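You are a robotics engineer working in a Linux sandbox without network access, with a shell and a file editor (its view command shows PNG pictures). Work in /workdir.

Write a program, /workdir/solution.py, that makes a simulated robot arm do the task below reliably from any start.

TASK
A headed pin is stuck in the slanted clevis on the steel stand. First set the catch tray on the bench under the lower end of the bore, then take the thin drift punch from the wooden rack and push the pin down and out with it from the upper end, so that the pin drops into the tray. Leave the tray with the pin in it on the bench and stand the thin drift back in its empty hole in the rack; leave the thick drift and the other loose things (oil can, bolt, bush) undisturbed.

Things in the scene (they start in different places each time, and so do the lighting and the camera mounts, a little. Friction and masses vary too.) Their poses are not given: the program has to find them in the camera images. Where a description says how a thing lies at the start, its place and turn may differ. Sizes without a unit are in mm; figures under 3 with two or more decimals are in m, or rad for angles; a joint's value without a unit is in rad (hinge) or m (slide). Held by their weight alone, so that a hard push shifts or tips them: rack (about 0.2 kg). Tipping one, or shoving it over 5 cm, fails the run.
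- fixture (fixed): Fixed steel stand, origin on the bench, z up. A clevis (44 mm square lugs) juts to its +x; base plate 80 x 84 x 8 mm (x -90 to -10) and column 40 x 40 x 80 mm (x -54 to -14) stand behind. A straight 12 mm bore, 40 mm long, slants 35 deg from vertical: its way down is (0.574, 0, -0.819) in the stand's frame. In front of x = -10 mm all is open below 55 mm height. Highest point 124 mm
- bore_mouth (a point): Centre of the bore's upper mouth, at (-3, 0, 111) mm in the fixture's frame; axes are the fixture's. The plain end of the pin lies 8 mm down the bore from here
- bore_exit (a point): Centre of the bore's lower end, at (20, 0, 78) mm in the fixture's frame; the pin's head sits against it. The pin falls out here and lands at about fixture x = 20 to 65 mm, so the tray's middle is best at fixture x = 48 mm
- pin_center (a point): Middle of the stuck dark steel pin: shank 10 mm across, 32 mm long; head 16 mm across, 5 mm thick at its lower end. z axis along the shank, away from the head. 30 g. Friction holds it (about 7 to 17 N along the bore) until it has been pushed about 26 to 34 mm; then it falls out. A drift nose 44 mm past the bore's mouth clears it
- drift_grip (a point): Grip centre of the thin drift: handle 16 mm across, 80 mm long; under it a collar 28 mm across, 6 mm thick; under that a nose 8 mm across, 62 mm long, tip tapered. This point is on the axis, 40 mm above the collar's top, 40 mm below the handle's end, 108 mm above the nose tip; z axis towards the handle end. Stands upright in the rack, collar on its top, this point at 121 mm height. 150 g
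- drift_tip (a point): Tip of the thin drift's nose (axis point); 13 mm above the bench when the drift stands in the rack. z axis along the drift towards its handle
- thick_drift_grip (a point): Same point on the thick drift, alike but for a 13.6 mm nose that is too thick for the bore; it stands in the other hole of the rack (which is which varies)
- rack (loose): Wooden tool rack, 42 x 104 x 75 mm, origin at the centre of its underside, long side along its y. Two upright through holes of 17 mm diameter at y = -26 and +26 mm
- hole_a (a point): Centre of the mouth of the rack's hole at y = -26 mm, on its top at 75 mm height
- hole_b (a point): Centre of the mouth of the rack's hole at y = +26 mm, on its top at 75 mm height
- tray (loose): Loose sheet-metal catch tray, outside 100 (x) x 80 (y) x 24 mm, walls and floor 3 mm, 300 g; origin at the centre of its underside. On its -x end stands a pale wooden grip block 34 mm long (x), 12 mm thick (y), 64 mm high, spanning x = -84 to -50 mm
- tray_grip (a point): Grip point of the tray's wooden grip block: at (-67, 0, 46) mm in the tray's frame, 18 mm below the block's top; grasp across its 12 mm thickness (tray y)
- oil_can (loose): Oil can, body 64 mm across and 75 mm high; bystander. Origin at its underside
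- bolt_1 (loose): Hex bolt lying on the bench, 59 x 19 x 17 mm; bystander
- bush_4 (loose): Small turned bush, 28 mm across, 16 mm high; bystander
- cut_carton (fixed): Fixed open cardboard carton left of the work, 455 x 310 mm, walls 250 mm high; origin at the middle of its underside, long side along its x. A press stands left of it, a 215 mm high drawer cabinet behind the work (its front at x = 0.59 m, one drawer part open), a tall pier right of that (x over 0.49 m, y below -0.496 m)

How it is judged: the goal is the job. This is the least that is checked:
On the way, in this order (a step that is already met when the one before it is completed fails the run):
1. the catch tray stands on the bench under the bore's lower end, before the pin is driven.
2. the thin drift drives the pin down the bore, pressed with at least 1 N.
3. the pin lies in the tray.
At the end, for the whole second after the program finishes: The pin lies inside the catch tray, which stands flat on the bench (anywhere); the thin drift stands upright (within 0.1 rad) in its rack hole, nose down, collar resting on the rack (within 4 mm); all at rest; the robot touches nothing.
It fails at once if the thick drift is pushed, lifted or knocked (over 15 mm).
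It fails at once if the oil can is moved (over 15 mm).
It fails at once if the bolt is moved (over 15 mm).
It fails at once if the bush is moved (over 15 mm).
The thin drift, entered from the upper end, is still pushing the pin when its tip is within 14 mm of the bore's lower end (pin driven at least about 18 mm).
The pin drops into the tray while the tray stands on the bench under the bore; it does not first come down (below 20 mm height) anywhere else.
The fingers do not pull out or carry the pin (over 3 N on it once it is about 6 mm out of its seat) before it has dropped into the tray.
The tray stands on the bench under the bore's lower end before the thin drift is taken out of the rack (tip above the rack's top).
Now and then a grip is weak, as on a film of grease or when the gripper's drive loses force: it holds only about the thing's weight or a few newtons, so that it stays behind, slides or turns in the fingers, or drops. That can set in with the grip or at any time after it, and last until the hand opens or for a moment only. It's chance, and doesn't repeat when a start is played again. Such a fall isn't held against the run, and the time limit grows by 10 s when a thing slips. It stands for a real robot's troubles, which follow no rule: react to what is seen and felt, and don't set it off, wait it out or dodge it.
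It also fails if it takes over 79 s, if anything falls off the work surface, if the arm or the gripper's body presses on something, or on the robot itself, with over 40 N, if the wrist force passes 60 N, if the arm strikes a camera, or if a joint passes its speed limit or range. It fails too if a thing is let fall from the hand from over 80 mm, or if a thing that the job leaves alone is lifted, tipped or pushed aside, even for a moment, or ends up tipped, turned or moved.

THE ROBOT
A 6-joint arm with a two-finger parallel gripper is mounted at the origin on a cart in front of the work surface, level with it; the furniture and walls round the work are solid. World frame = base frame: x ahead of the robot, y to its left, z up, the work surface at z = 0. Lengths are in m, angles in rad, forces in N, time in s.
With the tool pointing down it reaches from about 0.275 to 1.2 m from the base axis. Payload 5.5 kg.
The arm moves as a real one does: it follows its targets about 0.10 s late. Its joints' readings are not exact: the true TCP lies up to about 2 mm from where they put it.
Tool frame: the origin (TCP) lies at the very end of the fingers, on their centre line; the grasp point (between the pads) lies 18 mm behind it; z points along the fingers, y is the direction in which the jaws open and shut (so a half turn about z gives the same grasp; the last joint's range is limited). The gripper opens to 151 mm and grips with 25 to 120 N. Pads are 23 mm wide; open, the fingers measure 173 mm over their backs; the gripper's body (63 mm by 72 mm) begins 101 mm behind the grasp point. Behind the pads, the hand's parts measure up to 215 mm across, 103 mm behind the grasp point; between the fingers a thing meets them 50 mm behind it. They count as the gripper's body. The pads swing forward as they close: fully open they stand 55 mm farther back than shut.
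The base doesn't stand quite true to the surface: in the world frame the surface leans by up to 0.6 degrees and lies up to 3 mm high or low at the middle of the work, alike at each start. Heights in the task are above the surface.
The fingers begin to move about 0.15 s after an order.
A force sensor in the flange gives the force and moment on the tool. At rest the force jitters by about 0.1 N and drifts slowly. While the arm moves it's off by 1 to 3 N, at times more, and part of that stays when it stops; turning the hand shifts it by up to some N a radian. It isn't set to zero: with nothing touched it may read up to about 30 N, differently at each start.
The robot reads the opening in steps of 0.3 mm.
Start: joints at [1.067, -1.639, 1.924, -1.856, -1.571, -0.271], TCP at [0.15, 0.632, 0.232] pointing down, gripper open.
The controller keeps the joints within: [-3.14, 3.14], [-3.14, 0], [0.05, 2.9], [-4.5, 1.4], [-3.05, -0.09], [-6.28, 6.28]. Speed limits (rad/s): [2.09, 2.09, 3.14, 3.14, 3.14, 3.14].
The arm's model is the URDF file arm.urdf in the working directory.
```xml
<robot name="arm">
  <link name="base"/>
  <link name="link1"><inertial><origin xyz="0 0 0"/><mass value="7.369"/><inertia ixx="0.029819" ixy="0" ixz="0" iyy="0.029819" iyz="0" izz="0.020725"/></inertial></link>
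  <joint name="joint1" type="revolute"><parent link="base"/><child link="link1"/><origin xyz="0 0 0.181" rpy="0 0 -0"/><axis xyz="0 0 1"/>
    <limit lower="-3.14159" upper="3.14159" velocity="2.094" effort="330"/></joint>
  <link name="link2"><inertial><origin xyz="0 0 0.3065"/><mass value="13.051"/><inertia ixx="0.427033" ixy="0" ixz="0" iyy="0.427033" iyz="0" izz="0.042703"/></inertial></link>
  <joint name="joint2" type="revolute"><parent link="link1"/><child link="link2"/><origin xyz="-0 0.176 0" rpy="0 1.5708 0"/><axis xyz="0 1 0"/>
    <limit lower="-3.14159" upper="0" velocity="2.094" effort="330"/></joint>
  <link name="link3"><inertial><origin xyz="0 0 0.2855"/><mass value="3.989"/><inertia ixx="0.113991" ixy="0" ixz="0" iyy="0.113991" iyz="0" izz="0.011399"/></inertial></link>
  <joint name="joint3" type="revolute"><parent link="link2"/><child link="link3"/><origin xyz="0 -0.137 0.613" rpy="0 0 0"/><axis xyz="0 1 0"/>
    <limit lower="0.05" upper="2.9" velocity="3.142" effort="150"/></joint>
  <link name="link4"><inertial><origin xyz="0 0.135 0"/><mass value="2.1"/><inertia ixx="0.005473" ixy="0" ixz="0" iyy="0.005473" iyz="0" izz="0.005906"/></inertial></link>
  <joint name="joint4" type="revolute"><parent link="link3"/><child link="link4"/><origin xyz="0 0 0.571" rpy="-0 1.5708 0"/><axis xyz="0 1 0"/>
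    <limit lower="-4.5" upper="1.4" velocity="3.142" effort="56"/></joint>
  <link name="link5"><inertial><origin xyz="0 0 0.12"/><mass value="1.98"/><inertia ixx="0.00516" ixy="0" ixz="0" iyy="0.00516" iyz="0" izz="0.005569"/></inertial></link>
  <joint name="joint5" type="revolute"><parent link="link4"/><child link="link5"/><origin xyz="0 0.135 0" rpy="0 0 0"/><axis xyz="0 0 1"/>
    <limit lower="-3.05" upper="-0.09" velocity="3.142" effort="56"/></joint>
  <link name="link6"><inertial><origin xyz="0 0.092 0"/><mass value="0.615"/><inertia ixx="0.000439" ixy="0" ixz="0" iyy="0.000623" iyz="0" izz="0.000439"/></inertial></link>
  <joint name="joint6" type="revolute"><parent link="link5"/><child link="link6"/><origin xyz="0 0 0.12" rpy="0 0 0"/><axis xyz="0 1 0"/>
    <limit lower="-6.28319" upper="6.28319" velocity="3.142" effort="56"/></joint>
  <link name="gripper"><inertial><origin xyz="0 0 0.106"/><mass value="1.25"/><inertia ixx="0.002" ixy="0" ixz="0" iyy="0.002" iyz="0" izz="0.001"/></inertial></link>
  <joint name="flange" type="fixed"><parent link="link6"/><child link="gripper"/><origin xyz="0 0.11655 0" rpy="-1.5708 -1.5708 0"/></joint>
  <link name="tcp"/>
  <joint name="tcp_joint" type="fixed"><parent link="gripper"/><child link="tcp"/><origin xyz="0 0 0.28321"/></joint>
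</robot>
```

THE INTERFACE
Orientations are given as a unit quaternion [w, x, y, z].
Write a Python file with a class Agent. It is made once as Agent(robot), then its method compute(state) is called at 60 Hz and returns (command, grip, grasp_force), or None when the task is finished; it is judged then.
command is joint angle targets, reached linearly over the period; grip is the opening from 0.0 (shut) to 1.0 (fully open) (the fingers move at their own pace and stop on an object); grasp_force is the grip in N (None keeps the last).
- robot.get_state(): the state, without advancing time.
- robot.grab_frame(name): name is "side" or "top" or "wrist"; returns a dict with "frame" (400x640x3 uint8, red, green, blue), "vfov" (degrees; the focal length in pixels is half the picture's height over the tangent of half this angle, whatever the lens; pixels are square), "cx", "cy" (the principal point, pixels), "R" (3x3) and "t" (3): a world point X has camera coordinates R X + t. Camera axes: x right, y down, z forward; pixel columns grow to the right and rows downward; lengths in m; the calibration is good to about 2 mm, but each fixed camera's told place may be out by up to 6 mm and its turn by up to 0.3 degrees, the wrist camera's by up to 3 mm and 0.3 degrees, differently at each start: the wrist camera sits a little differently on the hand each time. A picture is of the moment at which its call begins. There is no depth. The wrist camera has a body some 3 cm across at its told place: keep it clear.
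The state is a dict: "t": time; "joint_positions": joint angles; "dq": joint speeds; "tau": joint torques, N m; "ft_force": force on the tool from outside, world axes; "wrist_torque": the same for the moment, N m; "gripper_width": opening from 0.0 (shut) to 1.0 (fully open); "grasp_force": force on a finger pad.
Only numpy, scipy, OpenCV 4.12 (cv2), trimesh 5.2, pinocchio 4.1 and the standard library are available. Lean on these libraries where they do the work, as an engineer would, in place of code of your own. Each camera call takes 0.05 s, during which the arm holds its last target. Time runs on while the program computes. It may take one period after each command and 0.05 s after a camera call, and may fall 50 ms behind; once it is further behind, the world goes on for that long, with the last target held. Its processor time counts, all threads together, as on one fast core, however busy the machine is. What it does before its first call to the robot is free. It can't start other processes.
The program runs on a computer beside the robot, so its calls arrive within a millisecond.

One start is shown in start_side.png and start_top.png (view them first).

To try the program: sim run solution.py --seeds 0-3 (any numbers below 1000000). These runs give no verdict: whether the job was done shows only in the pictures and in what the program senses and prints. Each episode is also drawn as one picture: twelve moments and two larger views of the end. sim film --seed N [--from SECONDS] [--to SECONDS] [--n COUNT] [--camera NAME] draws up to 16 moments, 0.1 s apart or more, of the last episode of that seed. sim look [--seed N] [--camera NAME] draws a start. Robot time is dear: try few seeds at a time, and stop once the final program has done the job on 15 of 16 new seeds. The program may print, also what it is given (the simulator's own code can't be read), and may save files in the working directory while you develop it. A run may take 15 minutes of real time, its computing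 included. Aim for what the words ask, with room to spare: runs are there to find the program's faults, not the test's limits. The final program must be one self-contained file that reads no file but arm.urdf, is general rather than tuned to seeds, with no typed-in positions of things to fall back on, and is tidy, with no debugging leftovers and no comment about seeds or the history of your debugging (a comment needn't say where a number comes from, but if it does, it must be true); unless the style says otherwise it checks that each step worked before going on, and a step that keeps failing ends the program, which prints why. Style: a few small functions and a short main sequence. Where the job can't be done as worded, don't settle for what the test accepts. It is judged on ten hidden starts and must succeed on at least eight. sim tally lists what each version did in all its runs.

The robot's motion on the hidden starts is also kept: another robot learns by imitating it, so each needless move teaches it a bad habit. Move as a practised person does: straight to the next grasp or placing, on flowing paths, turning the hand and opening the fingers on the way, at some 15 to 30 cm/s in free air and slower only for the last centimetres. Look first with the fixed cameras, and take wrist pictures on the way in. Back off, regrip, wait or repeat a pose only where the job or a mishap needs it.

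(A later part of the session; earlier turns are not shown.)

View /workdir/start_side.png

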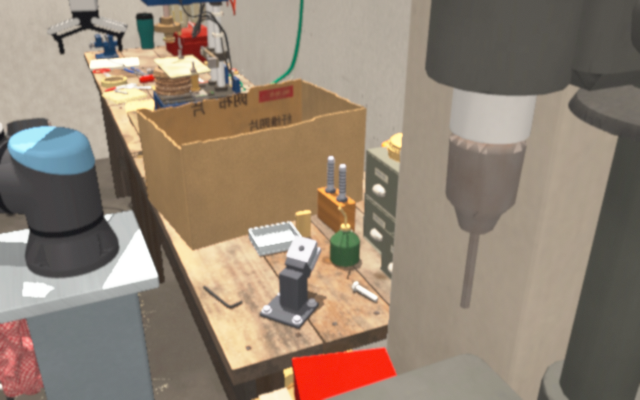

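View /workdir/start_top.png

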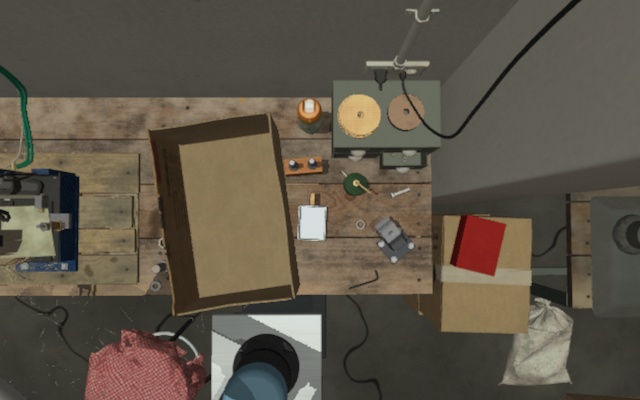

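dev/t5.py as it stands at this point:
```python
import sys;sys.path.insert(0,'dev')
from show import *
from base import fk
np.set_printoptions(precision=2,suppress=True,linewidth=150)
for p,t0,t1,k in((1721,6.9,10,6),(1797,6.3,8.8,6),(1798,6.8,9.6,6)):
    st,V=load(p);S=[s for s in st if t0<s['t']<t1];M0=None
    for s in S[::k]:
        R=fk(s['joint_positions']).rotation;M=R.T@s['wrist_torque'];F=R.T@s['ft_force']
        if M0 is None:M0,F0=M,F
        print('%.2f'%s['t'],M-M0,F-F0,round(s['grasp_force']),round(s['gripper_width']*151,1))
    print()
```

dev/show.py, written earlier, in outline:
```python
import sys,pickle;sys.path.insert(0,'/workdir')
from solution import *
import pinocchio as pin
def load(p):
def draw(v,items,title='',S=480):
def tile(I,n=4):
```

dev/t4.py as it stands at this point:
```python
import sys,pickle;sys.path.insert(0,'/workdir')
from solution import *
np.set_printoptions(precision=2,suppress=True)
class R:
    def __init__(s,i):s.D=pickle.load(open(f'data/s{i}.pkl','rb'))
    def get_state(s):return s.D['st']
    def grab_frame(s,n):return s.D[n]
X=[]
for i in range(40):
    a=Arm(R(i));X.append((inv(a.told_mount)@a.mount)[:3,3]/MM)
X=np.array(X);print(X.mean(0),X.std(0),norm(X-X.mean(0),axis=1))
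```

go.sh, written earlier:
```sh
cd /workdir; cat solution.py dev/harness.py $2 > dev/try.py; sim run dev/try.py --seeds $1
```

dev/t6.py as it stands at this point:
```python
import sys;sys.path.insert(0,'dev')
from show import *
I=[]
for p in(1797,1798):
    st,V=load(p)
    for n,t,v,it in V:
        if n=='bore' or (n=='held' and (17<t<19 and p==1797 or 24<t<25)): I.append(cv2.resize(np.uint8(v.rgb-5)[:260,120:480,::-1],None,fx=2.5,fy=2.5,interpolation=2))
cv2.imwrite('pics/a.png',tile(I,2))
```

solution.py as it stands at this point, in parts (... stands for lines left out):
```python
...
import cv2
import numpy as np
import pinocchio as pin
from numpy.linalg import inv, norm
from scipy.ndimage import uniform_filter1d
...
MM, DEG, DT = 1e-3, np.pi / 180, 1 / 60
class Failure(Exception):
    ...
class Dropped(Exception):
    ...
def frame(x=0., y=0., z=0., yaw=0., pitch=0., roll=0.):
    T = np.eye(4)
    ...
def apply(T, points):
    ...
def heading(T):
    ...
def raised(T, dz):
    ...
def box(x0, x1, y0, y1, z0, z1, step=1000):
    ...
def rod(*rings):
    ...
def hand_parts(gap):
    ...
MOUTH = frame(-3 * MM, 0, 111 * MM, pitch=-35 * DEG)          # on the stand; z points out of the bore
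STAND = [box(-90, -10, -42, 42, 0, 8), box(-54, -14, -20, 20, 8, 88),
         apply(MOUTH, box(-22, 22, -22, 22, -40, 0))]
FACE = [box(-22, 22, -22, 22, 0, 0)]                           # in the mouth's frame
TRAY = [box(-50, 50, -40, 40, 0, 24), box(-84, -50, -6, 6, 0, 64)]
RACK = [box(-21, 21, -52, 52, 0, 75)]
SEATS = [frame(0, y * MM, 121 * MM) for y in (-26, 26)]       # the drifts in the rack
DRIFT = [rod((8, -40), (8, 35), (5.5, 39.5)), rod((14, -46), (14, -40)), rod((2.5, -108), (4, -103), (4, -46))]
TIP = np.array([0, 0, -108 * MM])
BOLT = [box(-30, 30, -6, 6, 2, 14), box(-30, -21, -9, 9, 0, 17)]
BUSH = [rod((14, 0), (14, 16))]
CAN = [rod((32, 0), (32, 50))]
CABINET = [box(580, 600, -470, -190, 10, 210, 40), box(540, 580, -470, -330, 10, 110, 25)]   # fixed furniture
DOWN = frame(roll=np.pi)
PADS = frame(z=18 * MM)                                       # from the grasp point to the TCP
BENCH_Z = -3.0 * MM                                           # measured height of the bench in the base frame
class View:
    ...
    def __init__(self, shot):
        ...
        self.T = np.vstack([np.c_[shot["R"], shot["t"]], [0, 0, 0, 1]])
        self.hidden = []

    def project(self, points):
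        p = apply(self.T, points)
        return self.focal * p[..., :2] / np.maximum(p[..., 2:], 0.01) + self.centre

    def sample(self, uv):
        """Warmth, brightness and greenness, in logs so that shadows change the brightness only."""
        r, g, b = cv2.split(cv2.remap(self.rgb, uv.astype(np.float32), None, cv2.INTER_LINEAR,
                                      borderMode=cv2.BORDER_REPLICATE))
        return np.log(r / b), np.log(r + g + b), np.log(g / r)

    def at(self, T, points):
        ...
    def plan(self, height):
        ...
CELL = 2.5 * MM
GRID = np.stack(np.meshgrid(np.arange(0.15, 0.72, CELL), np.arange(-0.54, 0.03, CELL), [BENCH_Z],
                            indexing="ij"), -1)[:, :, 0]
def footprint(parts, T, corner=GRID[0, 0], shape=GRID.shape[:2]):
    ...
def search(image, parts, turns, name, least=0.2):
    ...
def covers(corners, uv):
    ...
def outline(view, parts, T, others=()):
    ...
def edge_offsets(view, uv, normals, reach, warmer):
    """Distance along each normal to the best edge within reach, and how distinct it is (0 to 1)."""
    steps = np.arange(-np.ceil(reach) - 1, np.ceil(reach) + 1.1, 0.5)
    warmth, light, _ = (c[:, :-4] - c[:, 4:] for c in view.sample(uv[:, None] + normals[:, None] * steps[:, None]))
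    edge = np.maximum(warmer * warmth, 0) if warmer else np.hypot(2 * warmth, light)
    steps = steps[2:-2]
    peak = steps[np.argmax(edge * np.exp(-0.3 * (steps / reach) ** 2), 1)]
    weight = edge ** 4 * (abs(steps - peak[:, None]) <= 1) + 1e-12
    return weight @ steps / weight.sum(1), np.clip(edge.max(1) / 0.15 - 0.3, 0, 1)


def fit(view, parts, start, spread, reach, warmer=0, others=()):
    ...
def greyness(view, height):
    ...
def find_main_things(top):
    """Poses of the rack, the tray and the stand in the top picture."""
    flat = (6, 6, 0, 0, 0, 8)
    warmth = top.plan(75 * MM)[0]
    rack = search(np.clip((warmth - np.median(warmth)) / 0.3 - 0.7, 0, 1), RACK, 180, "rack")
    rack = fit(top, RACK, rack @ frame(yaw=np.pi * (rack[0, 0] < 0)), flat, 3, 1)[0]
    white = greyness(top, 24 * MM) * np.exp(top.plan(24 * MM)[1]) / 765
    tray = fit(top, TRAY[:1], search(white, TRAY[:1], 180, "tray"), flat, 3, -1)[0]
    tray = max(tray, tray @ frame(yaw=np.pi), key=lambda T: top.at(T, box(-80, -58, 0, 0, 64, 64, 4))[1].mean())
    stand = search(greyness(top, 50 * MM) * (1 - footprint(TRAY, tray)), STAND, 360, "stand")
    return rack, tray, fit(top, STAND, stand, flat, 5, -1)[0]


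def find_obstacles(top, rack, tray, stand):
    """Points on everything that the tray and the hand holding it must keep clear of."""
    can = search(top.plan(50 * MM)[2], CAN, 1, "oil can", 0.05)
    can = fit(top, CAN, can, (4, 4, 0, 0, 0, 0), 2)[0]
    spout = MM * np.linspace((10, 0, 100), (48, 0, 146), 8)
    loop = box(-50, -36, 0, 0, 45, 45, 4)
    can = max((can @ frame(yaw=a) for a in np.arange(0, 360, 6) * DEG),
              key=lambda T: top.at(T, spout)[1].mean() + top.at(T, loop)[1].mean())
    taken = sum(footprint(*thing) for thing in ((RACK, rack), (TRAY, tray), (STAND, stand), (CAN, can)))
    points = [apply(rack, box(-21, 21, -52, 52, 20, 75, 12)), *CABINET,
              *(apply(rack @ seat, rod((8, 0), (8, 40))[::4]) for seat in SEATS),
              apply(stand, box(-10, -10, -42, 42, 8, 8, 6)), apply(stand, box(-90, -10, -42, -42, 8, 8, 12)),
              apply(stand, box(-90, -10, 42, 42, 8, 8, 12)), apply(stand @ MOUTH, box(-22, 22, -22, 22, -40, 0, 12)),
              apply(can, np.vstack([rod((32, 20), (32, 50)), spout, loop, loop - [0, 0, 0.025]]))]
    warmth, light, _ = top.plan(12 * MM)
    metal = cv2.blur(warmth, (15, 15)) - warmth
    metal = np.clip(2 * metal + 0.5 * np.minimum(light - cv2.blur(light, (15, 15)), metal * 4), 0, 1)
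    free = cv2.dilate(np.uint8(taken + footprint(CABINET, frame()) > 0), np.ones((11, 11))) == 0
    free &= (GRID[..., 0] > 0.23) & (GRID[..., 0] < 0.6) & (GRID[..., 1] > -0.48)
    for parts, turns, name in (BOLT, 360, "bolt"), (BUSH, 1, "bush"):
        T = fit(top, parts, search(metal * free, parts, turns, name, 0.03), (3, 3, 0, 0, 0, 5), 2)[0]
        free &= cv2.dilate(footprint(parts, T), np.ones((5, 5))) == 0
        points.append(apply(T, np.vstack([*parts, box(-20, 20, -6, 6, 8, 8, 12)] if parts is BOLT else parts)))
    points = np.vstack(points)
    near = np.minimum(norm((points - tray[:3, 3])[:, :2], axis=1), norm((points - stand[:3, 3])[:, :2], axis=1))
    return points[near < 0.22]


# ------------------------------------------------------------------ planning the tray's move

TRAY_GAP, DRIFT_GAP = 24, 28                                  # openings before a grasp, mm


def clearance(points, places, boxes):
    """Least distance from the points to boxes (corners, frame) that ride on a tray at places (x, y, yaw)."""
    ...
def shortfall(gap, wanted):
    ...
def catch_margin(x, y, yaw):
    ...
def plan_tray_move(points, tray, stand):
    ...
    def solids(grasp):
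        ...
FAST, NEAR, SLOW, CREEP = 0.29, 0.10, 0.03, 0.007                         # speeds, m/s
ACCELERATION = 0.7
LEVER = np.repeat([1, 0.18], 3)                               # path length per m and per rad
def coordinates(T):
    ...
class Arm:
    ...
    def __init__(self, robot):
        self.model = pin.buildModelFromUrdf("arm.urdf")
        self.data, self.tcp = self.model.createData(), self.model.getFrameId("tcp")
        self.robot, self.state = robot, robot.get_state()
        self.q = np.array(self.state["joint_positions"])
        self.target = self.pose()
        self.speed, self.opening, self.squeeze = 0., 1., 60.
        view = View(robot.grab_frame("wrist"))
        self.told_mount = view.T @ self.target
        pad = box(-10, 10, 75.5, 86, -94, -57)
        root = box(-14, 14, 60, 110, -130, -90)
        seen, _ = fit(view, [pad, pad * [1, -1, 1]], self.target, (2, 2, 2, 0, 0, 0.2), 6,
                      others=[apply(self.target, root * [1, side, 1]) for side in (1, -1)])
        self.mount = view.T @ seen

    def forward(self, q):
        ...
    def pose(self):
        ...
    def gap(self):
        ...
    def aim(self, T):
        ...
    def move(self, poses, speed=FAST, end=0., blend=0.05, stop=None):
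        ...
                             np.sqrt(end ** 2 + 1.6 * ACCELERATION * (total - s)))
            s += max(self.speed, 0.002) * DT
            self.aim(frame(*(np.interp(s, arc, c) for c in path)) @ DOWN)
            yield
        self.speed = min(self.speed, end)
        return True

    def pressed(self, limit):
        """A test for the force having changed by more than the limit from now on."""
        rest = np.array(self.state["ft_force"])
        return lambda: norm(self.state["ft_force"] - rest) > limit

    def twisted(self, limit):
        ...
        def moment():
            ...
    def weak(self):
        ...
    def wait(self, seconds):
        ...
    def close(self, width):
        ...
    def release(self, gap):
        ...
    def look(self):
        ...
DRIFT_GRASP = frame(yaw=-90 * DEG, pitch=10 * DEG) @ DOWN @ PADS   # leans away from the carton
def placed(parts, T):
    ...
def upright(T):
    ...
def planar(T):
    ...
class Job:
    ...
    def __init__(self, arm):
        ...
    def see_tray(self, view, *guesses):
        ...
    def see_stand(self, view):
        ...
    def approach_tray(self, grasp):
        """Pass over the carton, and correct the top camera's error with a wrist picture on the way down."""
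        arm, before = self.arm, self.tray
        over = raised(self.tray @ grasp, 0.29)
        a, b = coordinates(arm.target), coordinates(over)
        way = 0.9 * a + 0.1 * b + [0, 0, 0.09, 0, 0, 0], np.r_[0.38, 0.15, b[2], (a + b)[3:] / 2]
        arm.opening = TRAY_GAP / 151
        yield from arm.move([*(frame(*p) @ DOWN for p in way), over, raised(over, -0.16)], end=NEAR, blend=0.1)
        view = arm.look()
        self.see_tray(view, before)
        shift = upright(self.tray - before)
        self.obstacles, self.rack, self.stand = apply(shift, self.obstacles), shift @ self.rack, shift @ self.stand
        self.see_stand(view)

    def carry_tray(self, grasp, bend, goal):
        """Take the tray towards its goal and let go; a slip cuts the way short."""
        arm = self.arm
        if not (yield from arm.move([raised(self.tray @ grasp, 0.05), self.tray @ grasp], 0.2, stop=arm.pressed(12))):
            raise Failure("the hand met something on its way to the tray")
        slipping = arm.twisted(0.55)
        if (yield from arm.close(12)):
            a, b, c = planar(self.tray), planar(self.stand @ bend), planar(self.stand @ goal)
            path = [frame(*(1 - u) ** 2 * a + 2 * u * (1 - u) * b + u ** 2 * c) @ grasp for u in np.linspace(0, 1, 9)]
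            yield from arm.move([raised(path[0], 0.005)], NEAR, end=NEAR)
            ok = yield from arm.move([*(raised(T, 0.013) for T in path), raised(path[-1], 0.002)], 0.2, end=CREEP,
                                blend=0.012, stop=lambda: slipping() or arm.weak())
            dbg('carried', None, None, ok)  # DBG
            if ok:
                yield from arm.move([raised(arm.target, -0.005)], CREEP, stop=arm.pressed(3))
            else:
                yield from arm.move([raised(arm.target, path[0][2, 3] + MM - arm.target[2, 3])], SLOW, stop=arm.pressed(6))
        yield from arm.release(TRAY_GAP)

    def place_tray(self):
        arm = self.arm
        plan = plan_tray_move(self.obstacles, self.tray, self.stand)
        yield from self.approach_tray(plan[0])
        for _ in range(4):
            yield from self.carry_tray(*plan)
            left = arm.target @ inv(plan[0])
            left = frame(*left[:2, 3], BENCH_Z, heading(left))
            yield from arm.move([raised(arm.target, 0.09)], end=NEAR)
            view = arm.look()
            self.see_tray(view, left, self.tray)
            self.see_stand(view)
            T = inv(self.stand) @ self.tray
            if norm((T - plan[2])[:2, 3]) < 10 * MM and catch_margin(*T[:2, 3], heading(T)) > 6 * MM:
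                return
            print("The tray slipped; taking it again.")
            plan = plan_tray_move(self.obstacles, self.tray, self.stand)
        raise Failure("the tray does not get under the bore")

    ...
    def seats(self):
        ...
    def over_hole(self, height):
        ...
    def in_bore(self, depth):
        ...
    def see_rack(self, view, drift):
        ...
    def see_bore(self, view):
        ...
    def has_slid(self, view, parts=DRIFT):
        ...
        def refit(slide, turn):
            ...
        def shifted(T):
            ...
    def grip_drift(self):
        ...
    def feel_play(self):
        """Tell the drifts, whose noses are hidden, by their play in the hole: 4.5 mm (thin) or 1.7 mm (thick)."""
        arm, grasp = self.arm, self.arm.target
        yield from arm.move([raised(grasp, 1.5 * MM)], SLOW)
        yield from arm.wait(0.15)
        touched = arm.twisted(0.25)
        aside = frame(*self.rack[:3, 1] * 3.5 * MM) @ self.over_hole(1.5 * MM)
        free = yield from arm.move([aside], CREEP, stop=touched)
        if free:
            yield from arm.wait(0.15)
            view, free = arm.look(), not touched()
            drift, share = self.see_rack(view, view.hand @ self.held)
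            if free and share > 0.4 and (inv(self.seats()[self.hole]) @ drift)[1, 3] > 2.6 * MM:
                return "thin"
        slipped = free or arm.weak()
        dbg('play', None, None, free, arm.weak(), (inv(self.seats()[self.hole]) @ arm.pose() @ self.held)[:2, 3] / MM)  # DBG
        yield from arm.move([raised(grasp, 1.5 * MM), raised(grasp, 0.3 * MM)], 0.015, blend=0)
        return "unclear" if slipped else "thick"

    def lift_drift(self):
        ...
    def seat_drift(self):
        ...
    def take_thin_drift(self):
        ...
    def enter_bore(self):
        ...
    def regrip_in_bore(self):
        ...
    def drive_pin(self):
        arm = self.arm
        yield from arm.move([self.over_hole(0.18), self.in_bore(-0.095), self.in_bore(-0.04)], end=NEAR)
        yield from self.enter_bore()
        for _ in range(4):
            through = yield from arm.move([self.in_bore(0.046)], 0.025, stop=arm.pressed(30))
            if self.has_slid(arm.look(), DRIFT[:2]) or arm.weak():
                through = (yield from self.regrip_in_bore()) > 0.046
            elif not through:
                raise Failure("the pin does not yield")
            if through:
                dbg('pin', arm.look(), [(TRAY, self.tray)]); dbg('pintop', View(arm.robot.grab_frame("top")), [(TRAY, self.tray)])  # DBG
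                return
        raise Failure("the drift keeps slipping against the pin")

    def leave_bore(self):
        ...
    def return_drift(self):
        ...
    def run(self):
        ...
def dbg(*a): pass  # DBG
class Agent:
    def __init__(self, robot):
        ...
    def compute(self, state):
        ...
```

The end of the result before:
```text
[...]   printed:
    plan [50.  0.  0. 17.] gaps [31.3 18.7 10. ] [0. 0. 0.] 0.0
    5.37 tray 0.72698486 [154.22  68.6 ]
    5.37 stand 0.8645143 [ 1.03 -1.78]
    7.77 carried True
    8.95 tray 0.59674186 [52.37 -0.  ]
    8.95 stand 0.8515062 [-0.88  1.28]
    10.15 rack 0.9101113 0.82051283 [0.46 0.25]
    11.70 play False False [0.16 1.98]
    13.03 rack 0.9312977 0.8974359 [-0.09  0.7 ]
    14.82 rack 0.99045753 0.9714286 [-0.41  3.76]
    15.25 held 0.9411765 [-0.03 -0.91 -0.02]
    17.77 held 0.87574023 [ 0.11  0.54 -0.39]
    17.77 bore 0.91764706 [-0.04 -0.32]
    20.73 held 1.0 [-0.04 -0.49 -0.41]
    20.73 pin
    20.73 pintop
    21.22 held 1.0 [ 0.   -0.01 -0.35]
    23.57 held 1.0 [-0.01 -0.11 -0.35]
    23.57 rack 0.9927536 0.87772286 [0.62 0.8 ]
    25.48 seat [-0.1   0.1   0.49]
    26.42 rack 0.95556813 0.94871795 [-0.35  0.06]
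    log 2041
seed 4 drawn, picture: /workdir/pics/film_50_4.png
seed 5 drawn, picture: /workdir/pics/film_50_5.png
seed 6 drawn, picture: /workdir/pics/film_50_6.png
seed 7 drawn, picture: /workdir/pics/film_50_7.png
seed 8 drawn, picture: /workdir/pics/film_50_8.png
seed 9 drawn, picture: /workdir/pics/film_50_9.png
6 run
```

```bash
cd /workdir; sed -i 's/for p,t0,t1,k in.*/for p,t0,t1,k in((1997,15.1,16.8,4),(1999,6.4,7.2,2),(2000,7.0,7.6,2)):/' dev/t5.py; python3 dev/t5.py;  cat > dev/t8.py <<'E'
import sys;sys.path.insert(0,'dev')
from show import *
I=[]
for p in sys.argv[2:]:
    st,V=load(p)
    I+=[draw(v,it,'%s %s %.1f'%(p,n,t),400) for n,t,v,it in V if n in sys.argv[1].split(',')]
cv2.imwrite('pics/a.png',tile(I,5))
E
python3 dev/t8.py bore,pin,pintop 2001 2038 2041
```

View /workdir/pics/a.png

```text
15.11 [0. 0. 0.] [0. 0. 0.] 0 23.9
15.18 [-0.01  0.01 -0.01] [-0.38 -0.42  1.12] 0 23.9
15.24 [-0.01  0.    0.  ] [ 0.05 -1.48 -0.13] 0 23.9
15.31 [-0.02  0.01 -0.  ] [-0.68 -1.01  0.36] 0 23.9
15.38 [-0.02 -0.    0.  ] [-0.03 -0.89 -0.33] 0 23.9
15.44 [-0.01 -0.   -0.  ] [ 0.05 -0.38 -1.2 ] 0 23.9
15.51 [ 0.   -0.01 -0.01] [ 0.05 -0.63 -1.1 ] 0 20.1
15.57 [-3.77  1.17  0.13] [  2.99   9.17 -26.44] 46 10.4
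15.64 [-1.95  0.92  0.14] [  2.24   4.61 -12.58] 60 9.9
15.71 [-1.86  0.89  0.13] [  2.42   4.18 -12.02] 59 9.9
15.78 [-0.1   0.06  0.02] [ 0.24 -0.51  2.03] 60 9.7
15.84 [-0.08 -0.08  0.  ] [ 0.79 -0.    3.4 ] 60 9.7
15.91 [-0.1  -0.13  0.02] [ 0.21 -0.28  3.33] 60 9.7
15.97 [-0.16 -0.09  0.02] [0.22 0.48 1.74] 60 9.7
16.04 [-0.08 -0.17 -0.  ] [0.38 0.4  2.71] 60 9.7
16.11 [-0.08 -0.25 -0.01] [-1.4   1.18  3.06] 60 9.7
16.18 [-0.07 -0.26 -0.02] [-1.59  2.57  3.02] 60 9.7
16.24 [-0.11 -0.28 -0.02] [-2.52  3.45  2.18] 60 9.7
16.31 [-0.12 -0.35 -0.02] [-3.65  3.09  3.16] 60 9.7
16.38 [-0.12 -0.36 -0.02] [-4.77  4.39  2.78] 60 9.7
16.44 [-0.14 -0.39 -0.01] [-5.84  4.56  2.48] 60 9.7
16.51 [-0.15 -0.44 -0.02] [-7.08  5.09  2.55] 60 9.7
16.57 [-0.15 -0.46 -0.01] [-6.43  3.85  3.17] 60 9.7
16.64 [-0.17 -0.46 -0.01] [-7.7   3.96  2.82] 60 9.7
16.71 [-0.18 -0.51 -0.  ] [-9.39  4.94  2.93] 60 9.7
16.77 [-0.25 -0.2  -0.06] [-8.79  7.12  2.27] 60 9.7

6.41 [0. 0. 0.] [0. 0. 0.] 0 23.9
6.44 [-0.03 -0.   -0.01] [-0.38  0.61  0.47] 0 23.9
6.47 [-0.01 -0.01 -0.01] [0.1  0.14 0.46] 0 23.9
6.51 [-0.01 -0.03 -0.01] [-0.35 -0.2   0.4 ] 0 23.9
6.54 [-0.   -0.02 -0.01] [-0.26  0.3   0.  ] 0 23.9
6.58 [-0.   -0.01  0.  ] [-0.02  0.17 -0.83] 0 23.9
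6.61 [0.01 0.01 0.01] [ 0.11  0.26 -0.66] 0 23.9
6.64 [ 0.02 -0.01 -0.01] [ 0.09  0.29 -1.  ] 0 20.1
6.67 [ 0.01 -0.    0.01] [ 0.04  0.06 -1.12] 0 15.0
6.71 [-3.72  1.02 -0.18] [  2.56  10.35 -28.25] 46 10.4
6.74 [-1.18  0.41  0.05] [ 1.29  3.05 -7.94] 60 9.9
6.78 [-0.89  0.24  0.03] [ 0.88  2.42 -8.97] 60 9.9
6.81 [-0.88  0.27  0.03] [ 0.8   2.38 -8.89] 60 9.9
6.84 [-0.84  0.24  0.04] [ 0.9   1.95 -8.65] 60 9.9
6.88 [ 0.21 -0.36  0.05] [-0.99 -0.47 -2.25] 59 9.9
6.91 [ 0.16 -0.33 -0.02] [-0.79 -0.27  2.09] 60 9.7
6.94 [-0.06 -0.21  0.01] [0.1  0.61 4.45] 60 9.7
6.97 [-0.17 -0.2   0.  ] [-0.36  1.14  3.89] 60 9.7
7.01 [-0.18 -0.33  0.01] [-0.84  1.08  3.78] 60 9.7
7.04 [-0.23 -0.38  0.01] [-1.43  1.33  3.12] 60 9.7
7.08 [-0.32 -0.5   0.02] [-0.88  1.83  2.53] 60 9.7
7.11 [-0.34 -0.01  0.  ] [2.16 1.63 0.96] 60 9.7
7.14 [ 0.88  0.56 -0.07] [ 3.15 -3.05 -1.18] 60 9.7
7.17 [-0.33 -1.01  0.01] [-2.65  2.53  5.31] 60 9.7

7.02 [0. 0. 0.] [0. 0. 0.] 0 23.9
7.05 [ 0.01 -0.    0.01] [0.26 0.26 0.28] 0 23.9
7.08 [0.   0.03 0.01] [ 0.15 -0.09 -0.04] 0 23.9
7.12 [0.01 0.03 0.01] [ 0.28  0.31 -0.32] 0 23.9
7.15 [0.01 0.04 0.01] [-0.    0.06 -0.81] 0 23.9
7.18 [0.   0.04 0.02] [-0.14  0.13 -0.76] 0 20.1
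7.22 [0.06 0.05 0.03] [ 0.18  0.41 -1.01] 0 15.0
7.25 [-0.18  3.62 -0.12] [  8.98   0.78 -18.71] 36 10.2
7.28 [ 0.13  2.88 -0.07] [  7.63  -0.34 -11.84] 61 8.9
7.32 [ 0.08  2.09 -0.06] [ 5.66 -0.08 -9.43] 60 8.9
7.35 [ 0.09  2.12 -0.05] [ 5.62 -0.11 -9.49] 60 8.9
7.38 [ 0.08  2.08 -0.06] [ 5.22  0.02 -9.57] 60 8.9
7.42 [ 0.14  1.14 -0.06] [ 2.97  0.05 -5.75] 60 8.9
7.45 [ 0.22 -0.56 -0.05] [-1.6  -0.39  1.46] 60 8.9
7.48 [ 0.04 -0.65  0.01] [-2.22 -0.28  3.91] 60 8.9
7.52 [ 0.04 -0.37  0.01] [-1.04 -0.45  3.42] 60 8.9
7.55 [-0.08 -0.45  0.01] [-1.15  0.34 -0.63] 60 8.9
7.58 [ 0.01 -0.75  0.01] [-2.22 -0.48  2.41] 60 8.9
```

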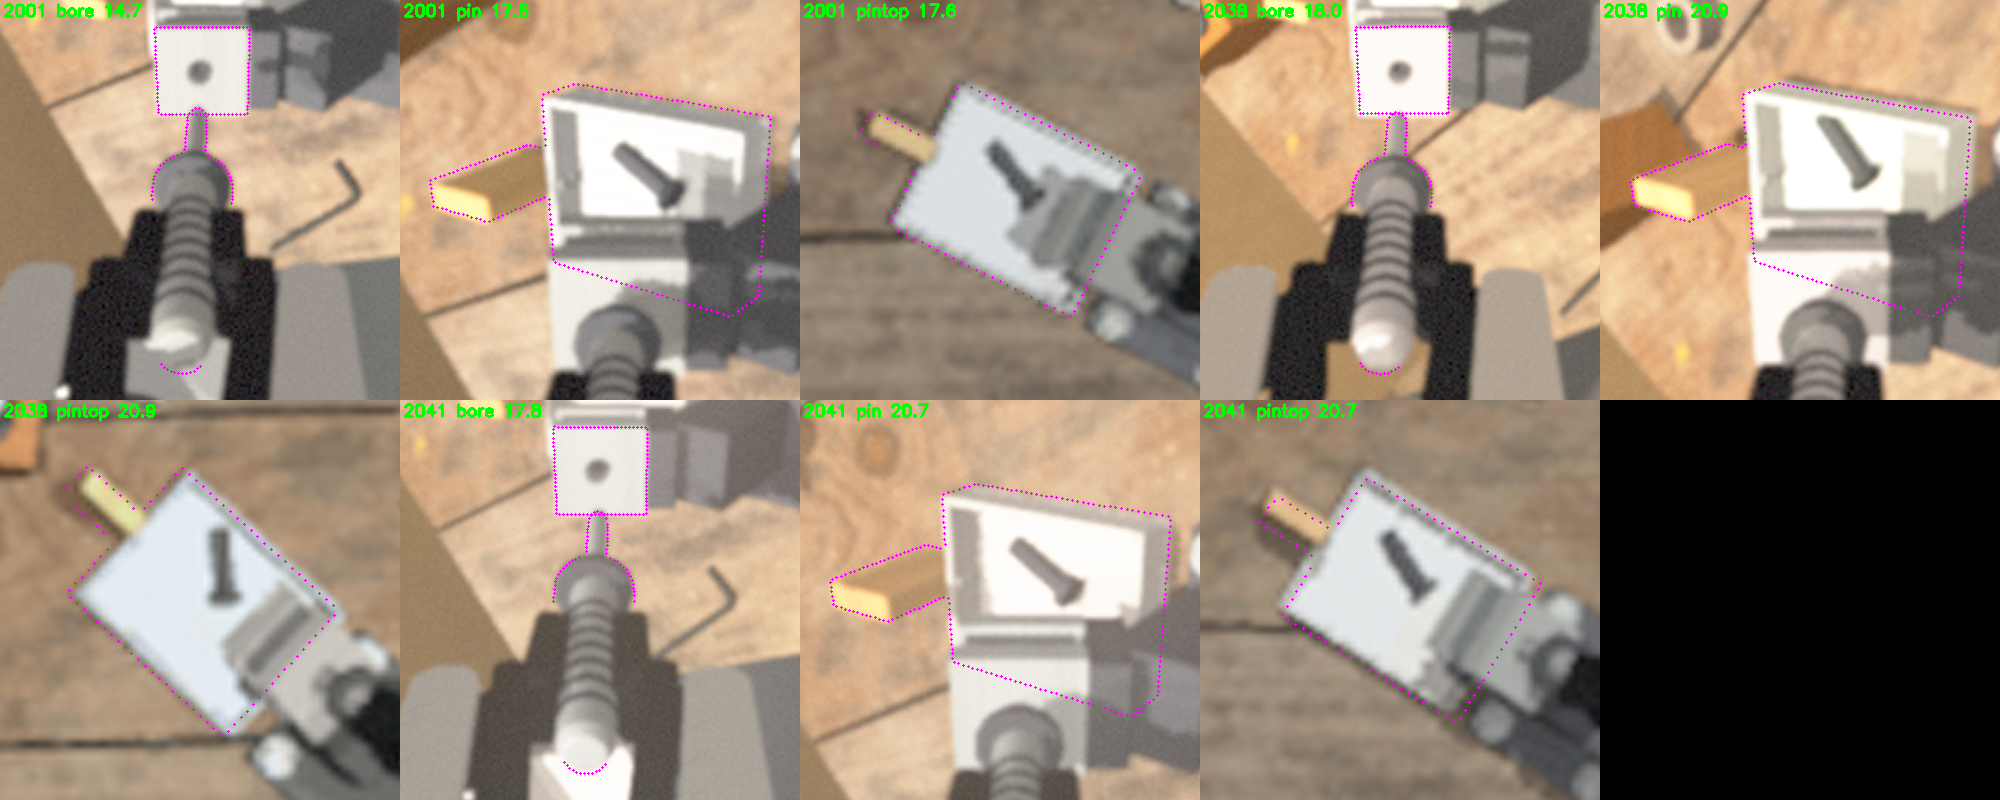

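```bash
cd /workdir; cat > dev/t9.py <<'E'
import sys;sys.path.insert(0,'dev')
from show import *
np.set_printoptions(precision=1,suppress=True,linewidth=170)
for p in(2001,2038,2041):
    st,V=load(p);tr=[(v,it) for n,t,v,it in V if n=='tray'];S=tr[1][1][1][1];o=[]
    for v,it in tr:
        T,s=fit(v,STAND,S,(2,2,0,0,0,1),3,-1,placed(TRAY,it[0][1]));U,s2=fit(v,TRAY[:1],it[0][1],(8,8,0,0,0,4),10,-1,placed(TRAY[1:],it[0][1])+placed(STAND,S))
        o+=[(inv(S)@T)[:2,3]/MM,round(s,2),(inv(it[0][1])@U)[:2,3]/MM,round(s2,2)]
    v,it=[(v,it) for n,t,v,it in V if n=='bore'][0];T,s=fit(v,FACE,S@MOUTH,(3,3,0,0,0,1),5,0,placed(DRIFT,it[1][1]));print(*o,'bore',(inv(S@MOUTH)@T)[:2,3]/MM,round(s,2))
E
python3 dev/t9.py; python3 - <<'E'
s=open('solution.py').read()
a=s.index("    def sample(");b=s.index("CELL = ")
s=s[:a]+'''    def colours(self, uv):
        return cv2.remap(self.rgb, uv.astype(np.float32), None, cv2.INTER_LINEAR, borderMode=cv2.BORDER_REPLICATE)

    def sample(self, points):
        """Warmth, brightness and greenness at world points, in logs so that shadows change brightness only."""
        r, g, b = cv2.split(self.colours(self.project(points)))
        return np.log(r / b), np.log(r + g + b), np.log(g / r)

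    def brightness(self, T, points):
        return self.sample(apply(T, points)[None])[1].mean()

    def plan(self, height):
        """The work area's GRID seen at a height above the bench."""
        return self.sample(GRID + [0, 0, height])


'''+s[b:]
s=s.replace("top.at(T, box(-80, -58, 0, 0, 64, 64, 4))[1].mean()","top.brightness(T, box(-80, -58, 0, 0, 64, 64, 4))").replace("top.at(T, spout)[1].mean() + top.at(T, loop)[1].mean()","top.brightness(T, spout) + top.brightness(T, loop)")
s=s.replace('''    warmth, light, _ = (c[:, :-4] - c[:, 4:] for c in view.sample(uv[:, None] + normals[:, None] * steps[:, None]))
''','''    rgb = view.colours(uv[:, None] + normals[:, None] * steps[:, None])
    level = rgb.mean(1, keepdims=True) if reach < 2 else (rgb[:, :-4] + rgb[:, 4:]) / 2
    step = (rgb[:, :-4] - rgb[:, 4:]) / level
    warmth, light = step[..., 0] - step[..., 2], step.mean(2)
''')
a=s.index("    def pressed(");b=s.index("    def weak(")
s=s[:a]+'''    def pressed(self, limit, sense="ft_force", periods=1):
        """A test, called once a period, for the force or moment having changed from now by more than the limit."""
        rest, changes = np.array(self.state[sense]), [0.] * periods

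        def test():
            changes.append(norm(self.state[sense] - rest))
            return min(changes[-periods:]) > limit
        return test

'''+s[b:]
s=s.replace("arm.twisted(0.55)",'arm.pressed(0.75, "wrist_torque", 10)').replace("arm.twisted(0.25)",'arm.pressed(0.25, "wrist_torque")')
s=s.replace("raised(path[-1], 0.002)], 0.2, end=CREEP","raised(path[-1], 0.002)], 0.18, end=CREEP")
s=s.replace('''# ------------------------------------------------------------------ planning''','''def pin_in_tray(view, tray, stand):
    """Whether a narrow dark thing shows on the part of the tray's floor that the stand does not hide."""
    floor = apply(tray, box(-44, 44, -34, 34, 8, 8, 2)[::2]).reshape(46, 36, 3)
    light = view.sample(floor)[1]
    hidden = np.any([covers(view.project(apply(stand, part)), view.project(floor).reshape(-1, 2)) for part in STAND], 0)
    hidden = cv2.dilate(np.uint8(hidden.reshape(light.shape)), np.ones((5, 5))) > 0
    dark = cv2.morphologyEx(np.where(hidden, 0, light), cv2.MORPH_BLACKHAT, np.ones((11, 11)))
    return np.sum(dark[~hidden] > 0.35)


# ------------------------------------------------------------------ planning''')
open('solution.py','w').write(s)
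E
python3 dev/t9.py; python3 - <<'E'
import sys;sys.path.insert(0,'dev')
from show import *
for p in(2001,2038,2041):
    st,V=load(p);S=[it for n,t,v,it in V if n=='bore'][0][0][1]@inv(MOUTH);T=[it for n,t,v,it in V if n=='pin'][0][0][1]
    print([(n,int(pin_in_tray(v,T,S))) for n,t,v,it in V if n in('bore','pin','pintop')])
E
python3 dev/t4.py | cut -c1-40 | head -1
```

```text
[ 0. -0.] 0.65 [ 0. -0.] 0.76 [-0.2  0.9] 0.67 [ 0. -0.] 0.95 bore [-1.1  2.3] 0.89
[ 0. -0.] 0.66 [ 0. -0.] 0.53 [-1.1  1. ] 0.9 [-0. -0.] 0.6 bore [-2.5 -0.1] 0.55
[ 0.  -0.1] 0.86 [0. 0.] 0.65 [-0.9  1.3] 0.85 [-0.  0.] 0.6 bore [-0.8  1.1] 0.92
[0.1 0.1] 0.65 [-0.5 -0.4] 0.97 [-0.2  0.8] 0.62 [0.5 0. ] 0.98 bore [-0.7  2.6] 0.92
[0.1 0.3] 0.65 [-0.5 -0.9] 0.96 [-1.4  0.6] 0.93 [0.6 0.6] 0.97 bore [-2.1  0.2] 0.91
[-0.   0.2] 0.83 [-0.4 -0.3] 0.86 [-1.   1.2] 0.93 [ 0.2 -0.2] 0.77 bore [-0.4  1.3] 0.92
[('bore', 12), ('pin', 131), ('pintop', 112)]
[('bore', 1), ('pin', 119), ('pintop', 105)]
[('bore', 17), ('pin', 141), ('pintop', 116)]
[0.4  1.08 0.76] [1.32 1.18 1.19] [1.7
```

```bash
cd /workdir; python3 - <<'E'
s=open('solution.py').read()
s=s.replace("box(-10, 10, 75.5, 86, -94, -57)","box(-10.5, 10.5, 75.5, 86, -93, -56)")
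s=s.replace("return np.sum(dark[~hidden] > 0.35)","return np.sum(dark[~hidden] > 0.35) > 40")
s=s.replace('''            if self.has_slid(arm.look(), DRIFT[:2]) or arm.weak():
                through =''','''            view = arm.look()
            if self.has_slid(view, DRIFT[:2]) or arm.weak():
                through =''')
s=s.replace('''                dbg('pin', arm.look(), [(TRAY, self.tray)]); dbg('pintop', View(arm.robot.grab_frame("top")), [(TRAY, self.tray)])  # DBG
''','''                dbg('pin', view, [(TRAY, self.tray)], pin_in_tray(view, self.tray, self.stand))  # DBG
                if not (pin_in_tray(view, self.tray, self.stand)
                        or pin_in_tray(View(arm.robot.grab_frame("top")), self.tray, self.stand)):
                    print("The bore is clear, but the pin does not show in the tray.")
''')
open('solution.py','w').write(s)
E
bash dev/go.sh 4-6 > data/out2.txt; bash dev/go.sh 11-15 >> data/out2.txt; grep -v drawn data/out2.txt | sed 's/(forces.*limit)//'
```

```text
seed 4: ran (28.57 s, 0.42 s of it while the program computed)
  peaks : {'wrist_N': 13.04, 'joint_speed': 0.41}
  printed:
    plan [54.  6. 15. 13.] gaps [15.   8.4  5.2] [0.   0.04 0.  ] 0.0
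    5.99 tray 0.95411617 [ 75.53 138.28]
    5.99 stand 0.66861856 [ 1.82 -2.93]
    9.04 carried True
    10.22 tray 0.9563712 [54.92  6.79]
    10.22 stand 0.8077672 [-1.32  0.85]
    11.44 rack 1.0 1.0 [0.05 0.57]
    12.99 play False False [-0.07  2.28]
    14.31 rack 0.99830747 1.0 [-0.14  0.87]
    16.06 rack 0.97619045 1.0 [0.16 4.  ]
    16.49 held 0.94 [ 0.02  0.19 -1.02]
    18.81 held 1.0 [ 0.07  0.27 -1.21]
    18.81 bore 0.9404762 [0.2  1.16]
    21.77 held 1.0 [-0.03 -0.44 -1.45]
    21.77 pin False
    22.21 held 1.0 [ 0.04  0.01 -1.21]
    24.36 held 1.0 [ 0.06 -0.11 -1.25]
    24.36 rack 1.0 0.8443688 [ 0.   -0.54]
    26.29 seat [-0.08  0.05  0.42]
    27.23 rack 0.9986958 1.0 [ 0.08 -0.07]
    log 2199
seed 5: ran (28.2 s, 0.4 s of it while the program computed)
  peaks : {'wrist_N': 12.92, 'joint_speed': 0.42}
  printed:
    plan [48.  0.  0. 19.] gaps [23.6 10.3  8. ] [-0.04  0.07  0.  ] 0.0
    5.47 tray 0.99244595 [116.52  99.51]
    5.47 stand 0.81187147 [ 0.8  -1.68]
    7.82 carried True
    9.02 tray 0.98587036 [49.5   0.71]
    9.02 stand 0.8585179 [-1.04 -0.17]
    10.43 rack 0.92411196 0.974359 [0.37 0.05]
    12.30 rack 0.99549526 1.0 [-0.16  3.72]
    12.73 held 1.0 [ 0.01  0.42 -0.97]
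    The drift slipped; taking it again.
    14.70 rack 0.8897936 0.94871795 [0.06 0.26]
    16.07 held 0.98 [ 0.03  0.4  -1.21]
    18.43 held 1.0 [ 0.05  0.54 -1.53]
    18.43 bore 0.9529412 [ 0.01 -0.02]
    21.40 held 0.98039216 [-0.02  1.15 -2.  ]
    21.40 pin True
    21.78 held 0.96 [-0.05  0.91 -1.87]
    23.98 held 0.93155694 [-0.1  -0.53 -1.69]
    23.98 rack 0.975844 0.8191601 [-1.05 -0.7 ]
    25.92 seat [-0.07  0.08  0.41]
    26.85 rack 0.9023436 1.0 [-0.19  0.14]
    log 2200
seed 6: ran (28.27 s, 0.66 s of it while the program computed)
  peaks : {'wrist_N': 14.32, 'joint_speed': 0.48}
  printed:
    plan [50.  0.  0. 17.] gaps [7.4 3.  9.3] [-0.07  0.07  0.  ] 0.34
    6.08 tray 0.8990575 [75.47 54.43]
    6.08 stand 0.9090319 [ 0.57 -0.64]
    8.24 carried False
    9.14 tray 0.99318796 [61.46 74.83]
    9.14 stand 0.7259097 [ 0.13 -0.43]
    The tray slipped; taking it again.
    plan [48.  0.  0. 19.] gaps [15.   7.9  8.5] [0.   0.04 0.  ] 0.0
    11.94 carried True
    13.11 tray 0.9993445 [49.02  0.31]
    13.11 stand 0.983871 [-1.09 -0.05]
    14.31 rack 0.9977952 0.94871795 [-0.15  0.42]
    16.12 rack 1.0 0.9736842 [0.13 3.43]
    16.56 held 0.92156863 [-0.01  0.43 -1.28]
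    18.69 held 1.0 [ 0.11  0.2  -1.59]
    18.69 bore 1.0 [0.88 0.5 ]
    21.66 held 1.0 [ 0.03 -0.18 -1.62]
    21.66 pin False
    22.09 held 1.0 [ 0.08  0.18 -1.27]
    24.06 held 0.9694242 [-0.02 -0.3  -1.46]
    24.06 rack 0.99789184 0.8822055 [-0.44 -0.72]
    25.99 seat [-0.06  0.08  0.41]
    26.93 rack 0.9989959 1.0 [-0.01  0.24]
    log 2201
3 run
seed 11: ran (26.93 s, 0.73 s of it while the program computed)
  peaks : {'wrist_N': 12.8, 'joint_speed': 0.46}
  printed:
    plan [50.  0.  0. 17.] gaps [26.6 12.4 10. ] [0. 0. 0.] 0.0
    5.37 tray 0.9930209 [90.55 67.9 ]
    5.37 stand 0.76673573 [-0.03 -0.78]
    6.77 carried False
    7.65 tray 0.9902887 [83.95 71.32]
    7.65 stand 0.80032027 [-0.48 -1.58]
    The tray slipped; taking it again.
    plan [50.  0.  0. 17.] gaps [26.6 12.7  9. ] [0. 0. 0.] 0.0
    9.95 carried True
    11.15 tray 0.96447045 [51.74  0.79]
    11.15 stand 0.8992561 [-0.95  1.43]
    12.48 rack 1.0 0.974359 [0.12 0.31]
    14.32 rack 1.0 1.0 [-0.42  3.66]
    14.75 held 1.0 [ 0.02  0.49 -0.69]
    17.00 held 0.9770131 [ 0.08  0.48 -0.84]
    17.00 bore 0.91407347 [-0.3  -0.22]
    19.97 held 1.0 [-0.04  0.14  0.86]
    19.97 pin True
    20.35 held 1.0 [-0.05  0.44  0.92]
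    22.45 held 0.9860293 [-0.13 -0.25  0.59]
    22.45 rack 0.999855 0.78436476 [0.69 1.03]
    24.65 seat [-0.06  0.09 -1.46]
    25.58 rack 0.9986541 1.0 [-1.09  0.27]
    log 2255
seed 12: stopped at 8.52 s: the force at the wrist passed 60 N (8.52 s, 0.38 s of it while the program computed)
  peaks : {'wrist_N': 60.91, 'joint_speed': 0.3}
  printed:
    plan [ 42.  -6. -90.  14.] gaps [23.  -9.7 12. ] [-0.07  0.07  0.  ] 0.0
    5.55 tray 0.569557 [104.99 172.77]
    5.55 stand 0.70105284 [ 2.45 -1.2 ]
seed 13: ran (27.33 s, 0.33 s of it while the program computed)
  peaks : {'wrist_N': 12.32, 'joint_speed': 0.46}
  printed:
    plan [50.  6.  0. 17.] gaps [15. 13. 10.] [0. 0. 0.] 0.0
    5.30 tray 0.9028147 [108.63  61.59]
    5.30 stand 0.79474914 [ 1.32 -0.56]
    7.42 carried True
    8.58 tray 0.9501776 [51.77  7.16]
    8.58 stand 0.9235855 [-1.61 -0.11]
    10.00 rack 0.99460757 1.0 [0.2  0.73]
    11.55 play False False [-0.01  2.46]
    12.88 rack 0.9975278 1.0 [0.02 0.68]
    14.67 rack 0.992 1.0 [-0.38  3.53]
    15.10 held 1.0 [-0.02  0.16  0.06]
    17.48 held 0.9852941 [ 0.01  0.51 -0.05]
    17.48 bore 0.8799685 [ 0.47 -0.24]
    20.45 held 0.98039216 [-0.04 -0.34 -0.16]
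    20.45 pin False
    20.88 held 1.0 [-0.03  0.42  0.04]
    23.12 held 0.9852941 [-0.07  0.4  -0.07]
    23.12 rack 0.9908178 0.8915832 [0.14 0.82]
    25.05 seat [-0.11  0.07  0.39]
    25.98 rack 0.9879698 1.0 [-0.84  0.09]
    log 2256
seed 14: ran (32.76 s, 0.62 s of it while the program computed)
  peaks : {'wrist_N': 13.91, 'joint_speed': 0.51}
  printed:
    plan [42.  0. 90. 14.] gaps [17.   6.6 12. ] [-0.04  0.07  0.  ] 0.0
    5.85 tray 0.8751766 [ 54.63 126.42]
    5.85 stand 0.9671263 [-0.12 -1.33]
    7.23 carried False
    8.12 tray 0.8851518 [ 60.59 131.32]
    8.12 stand 0.8640989 [-0.04 -0.09]
    The tray slipped; taking it again.
    plan [46.  0. 90. 11.] gaps [16.9  7.3 10.6] [-0.07  0.07  0.  ] 0.0
    13.34 carried True
    14.46 tray 0.95479697 [46.74  0.73]
    14.46 stand 0.9079171 [1.33 1.63]
    15.82 rack 0.8905157 0.974359 [0.14 0.51]
    17.38 play False False [-0.01  2.24]
    18.69 rack 0.86559767 0.96875 [-0.06  0.66]
    20.48 rack 0.8492364 1.0 [0.24 3.54]
    20.91 held 0.9965265 [-0.01 -0.07 -0.63]
    23.12 held 1.0 [-0.01  0.35 -0.77]
    23.12 bore 1.0 [-0.62 -0.11]
    26.09 held 1.0 [-0.03 -0.85 -0.48]
    26.09 pin True
    26.48 held 1.0 [ 0.    0.03 -0.5 ]
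    28.54 held 1.0 [ 0.02 -0.35 -0.81]
    28.54 rack 0.88790065 0.8691897 [-0.33  0.36]
    30.48 seat [-0.07  0.04  0.43]
    31.41 rack 0.8798629 0.9677419 [ 0.03 -0.43]
    log 2258
seed 15: ran (25.24 s, 0.46 s of it while the program computed)
  peaks : {'wrist_N': 12.42, 'joint_speed': 0.46}
  printed:
    plan [50.  0.  0. 17.] gaps [15.  12.8 10. ] [0. 0. 0.] 0.0
    5.91 tray 0.94748807 [121.31  89.79]
    5.91 stand 0.5768511 [ 0.3  -0.21]
    8.62 carried True
    9.81 tray 0.94507915 [51.1   0.14]
    9.81 stand 0.96220374 [-0.63  0.73]
    11.04 rack 0.96745175 0.974359 [0.12 0.12]
    12.91 rack 0.98911965 0.974359 [-0.15  3.51]
    13.34 held 0.9591837 [ 0.03  0.39 -1.59]
    15.56 held 1.0 [ 0.05  0.54 -1.73]
    15.56 bore 1.0 [0.07 1.02]
    18.52 held 1.0 [-0.02  0.33 -1.84]
    18.52 pin False
    18.96 held 1.0 [ 0.01  0.19 -1.69]
    21.02 held 0.9783679 [-0.01 -0.52 -1.85]
    21.02 rack 0.9848659 0.7842579 [-0.17 -0.77]
    22.96 seat [-0.09  0.09  0.39]
    23.89 rack 0.9914884 0.9736842 [-0.2   0.29]
    log 2292
5 run
```

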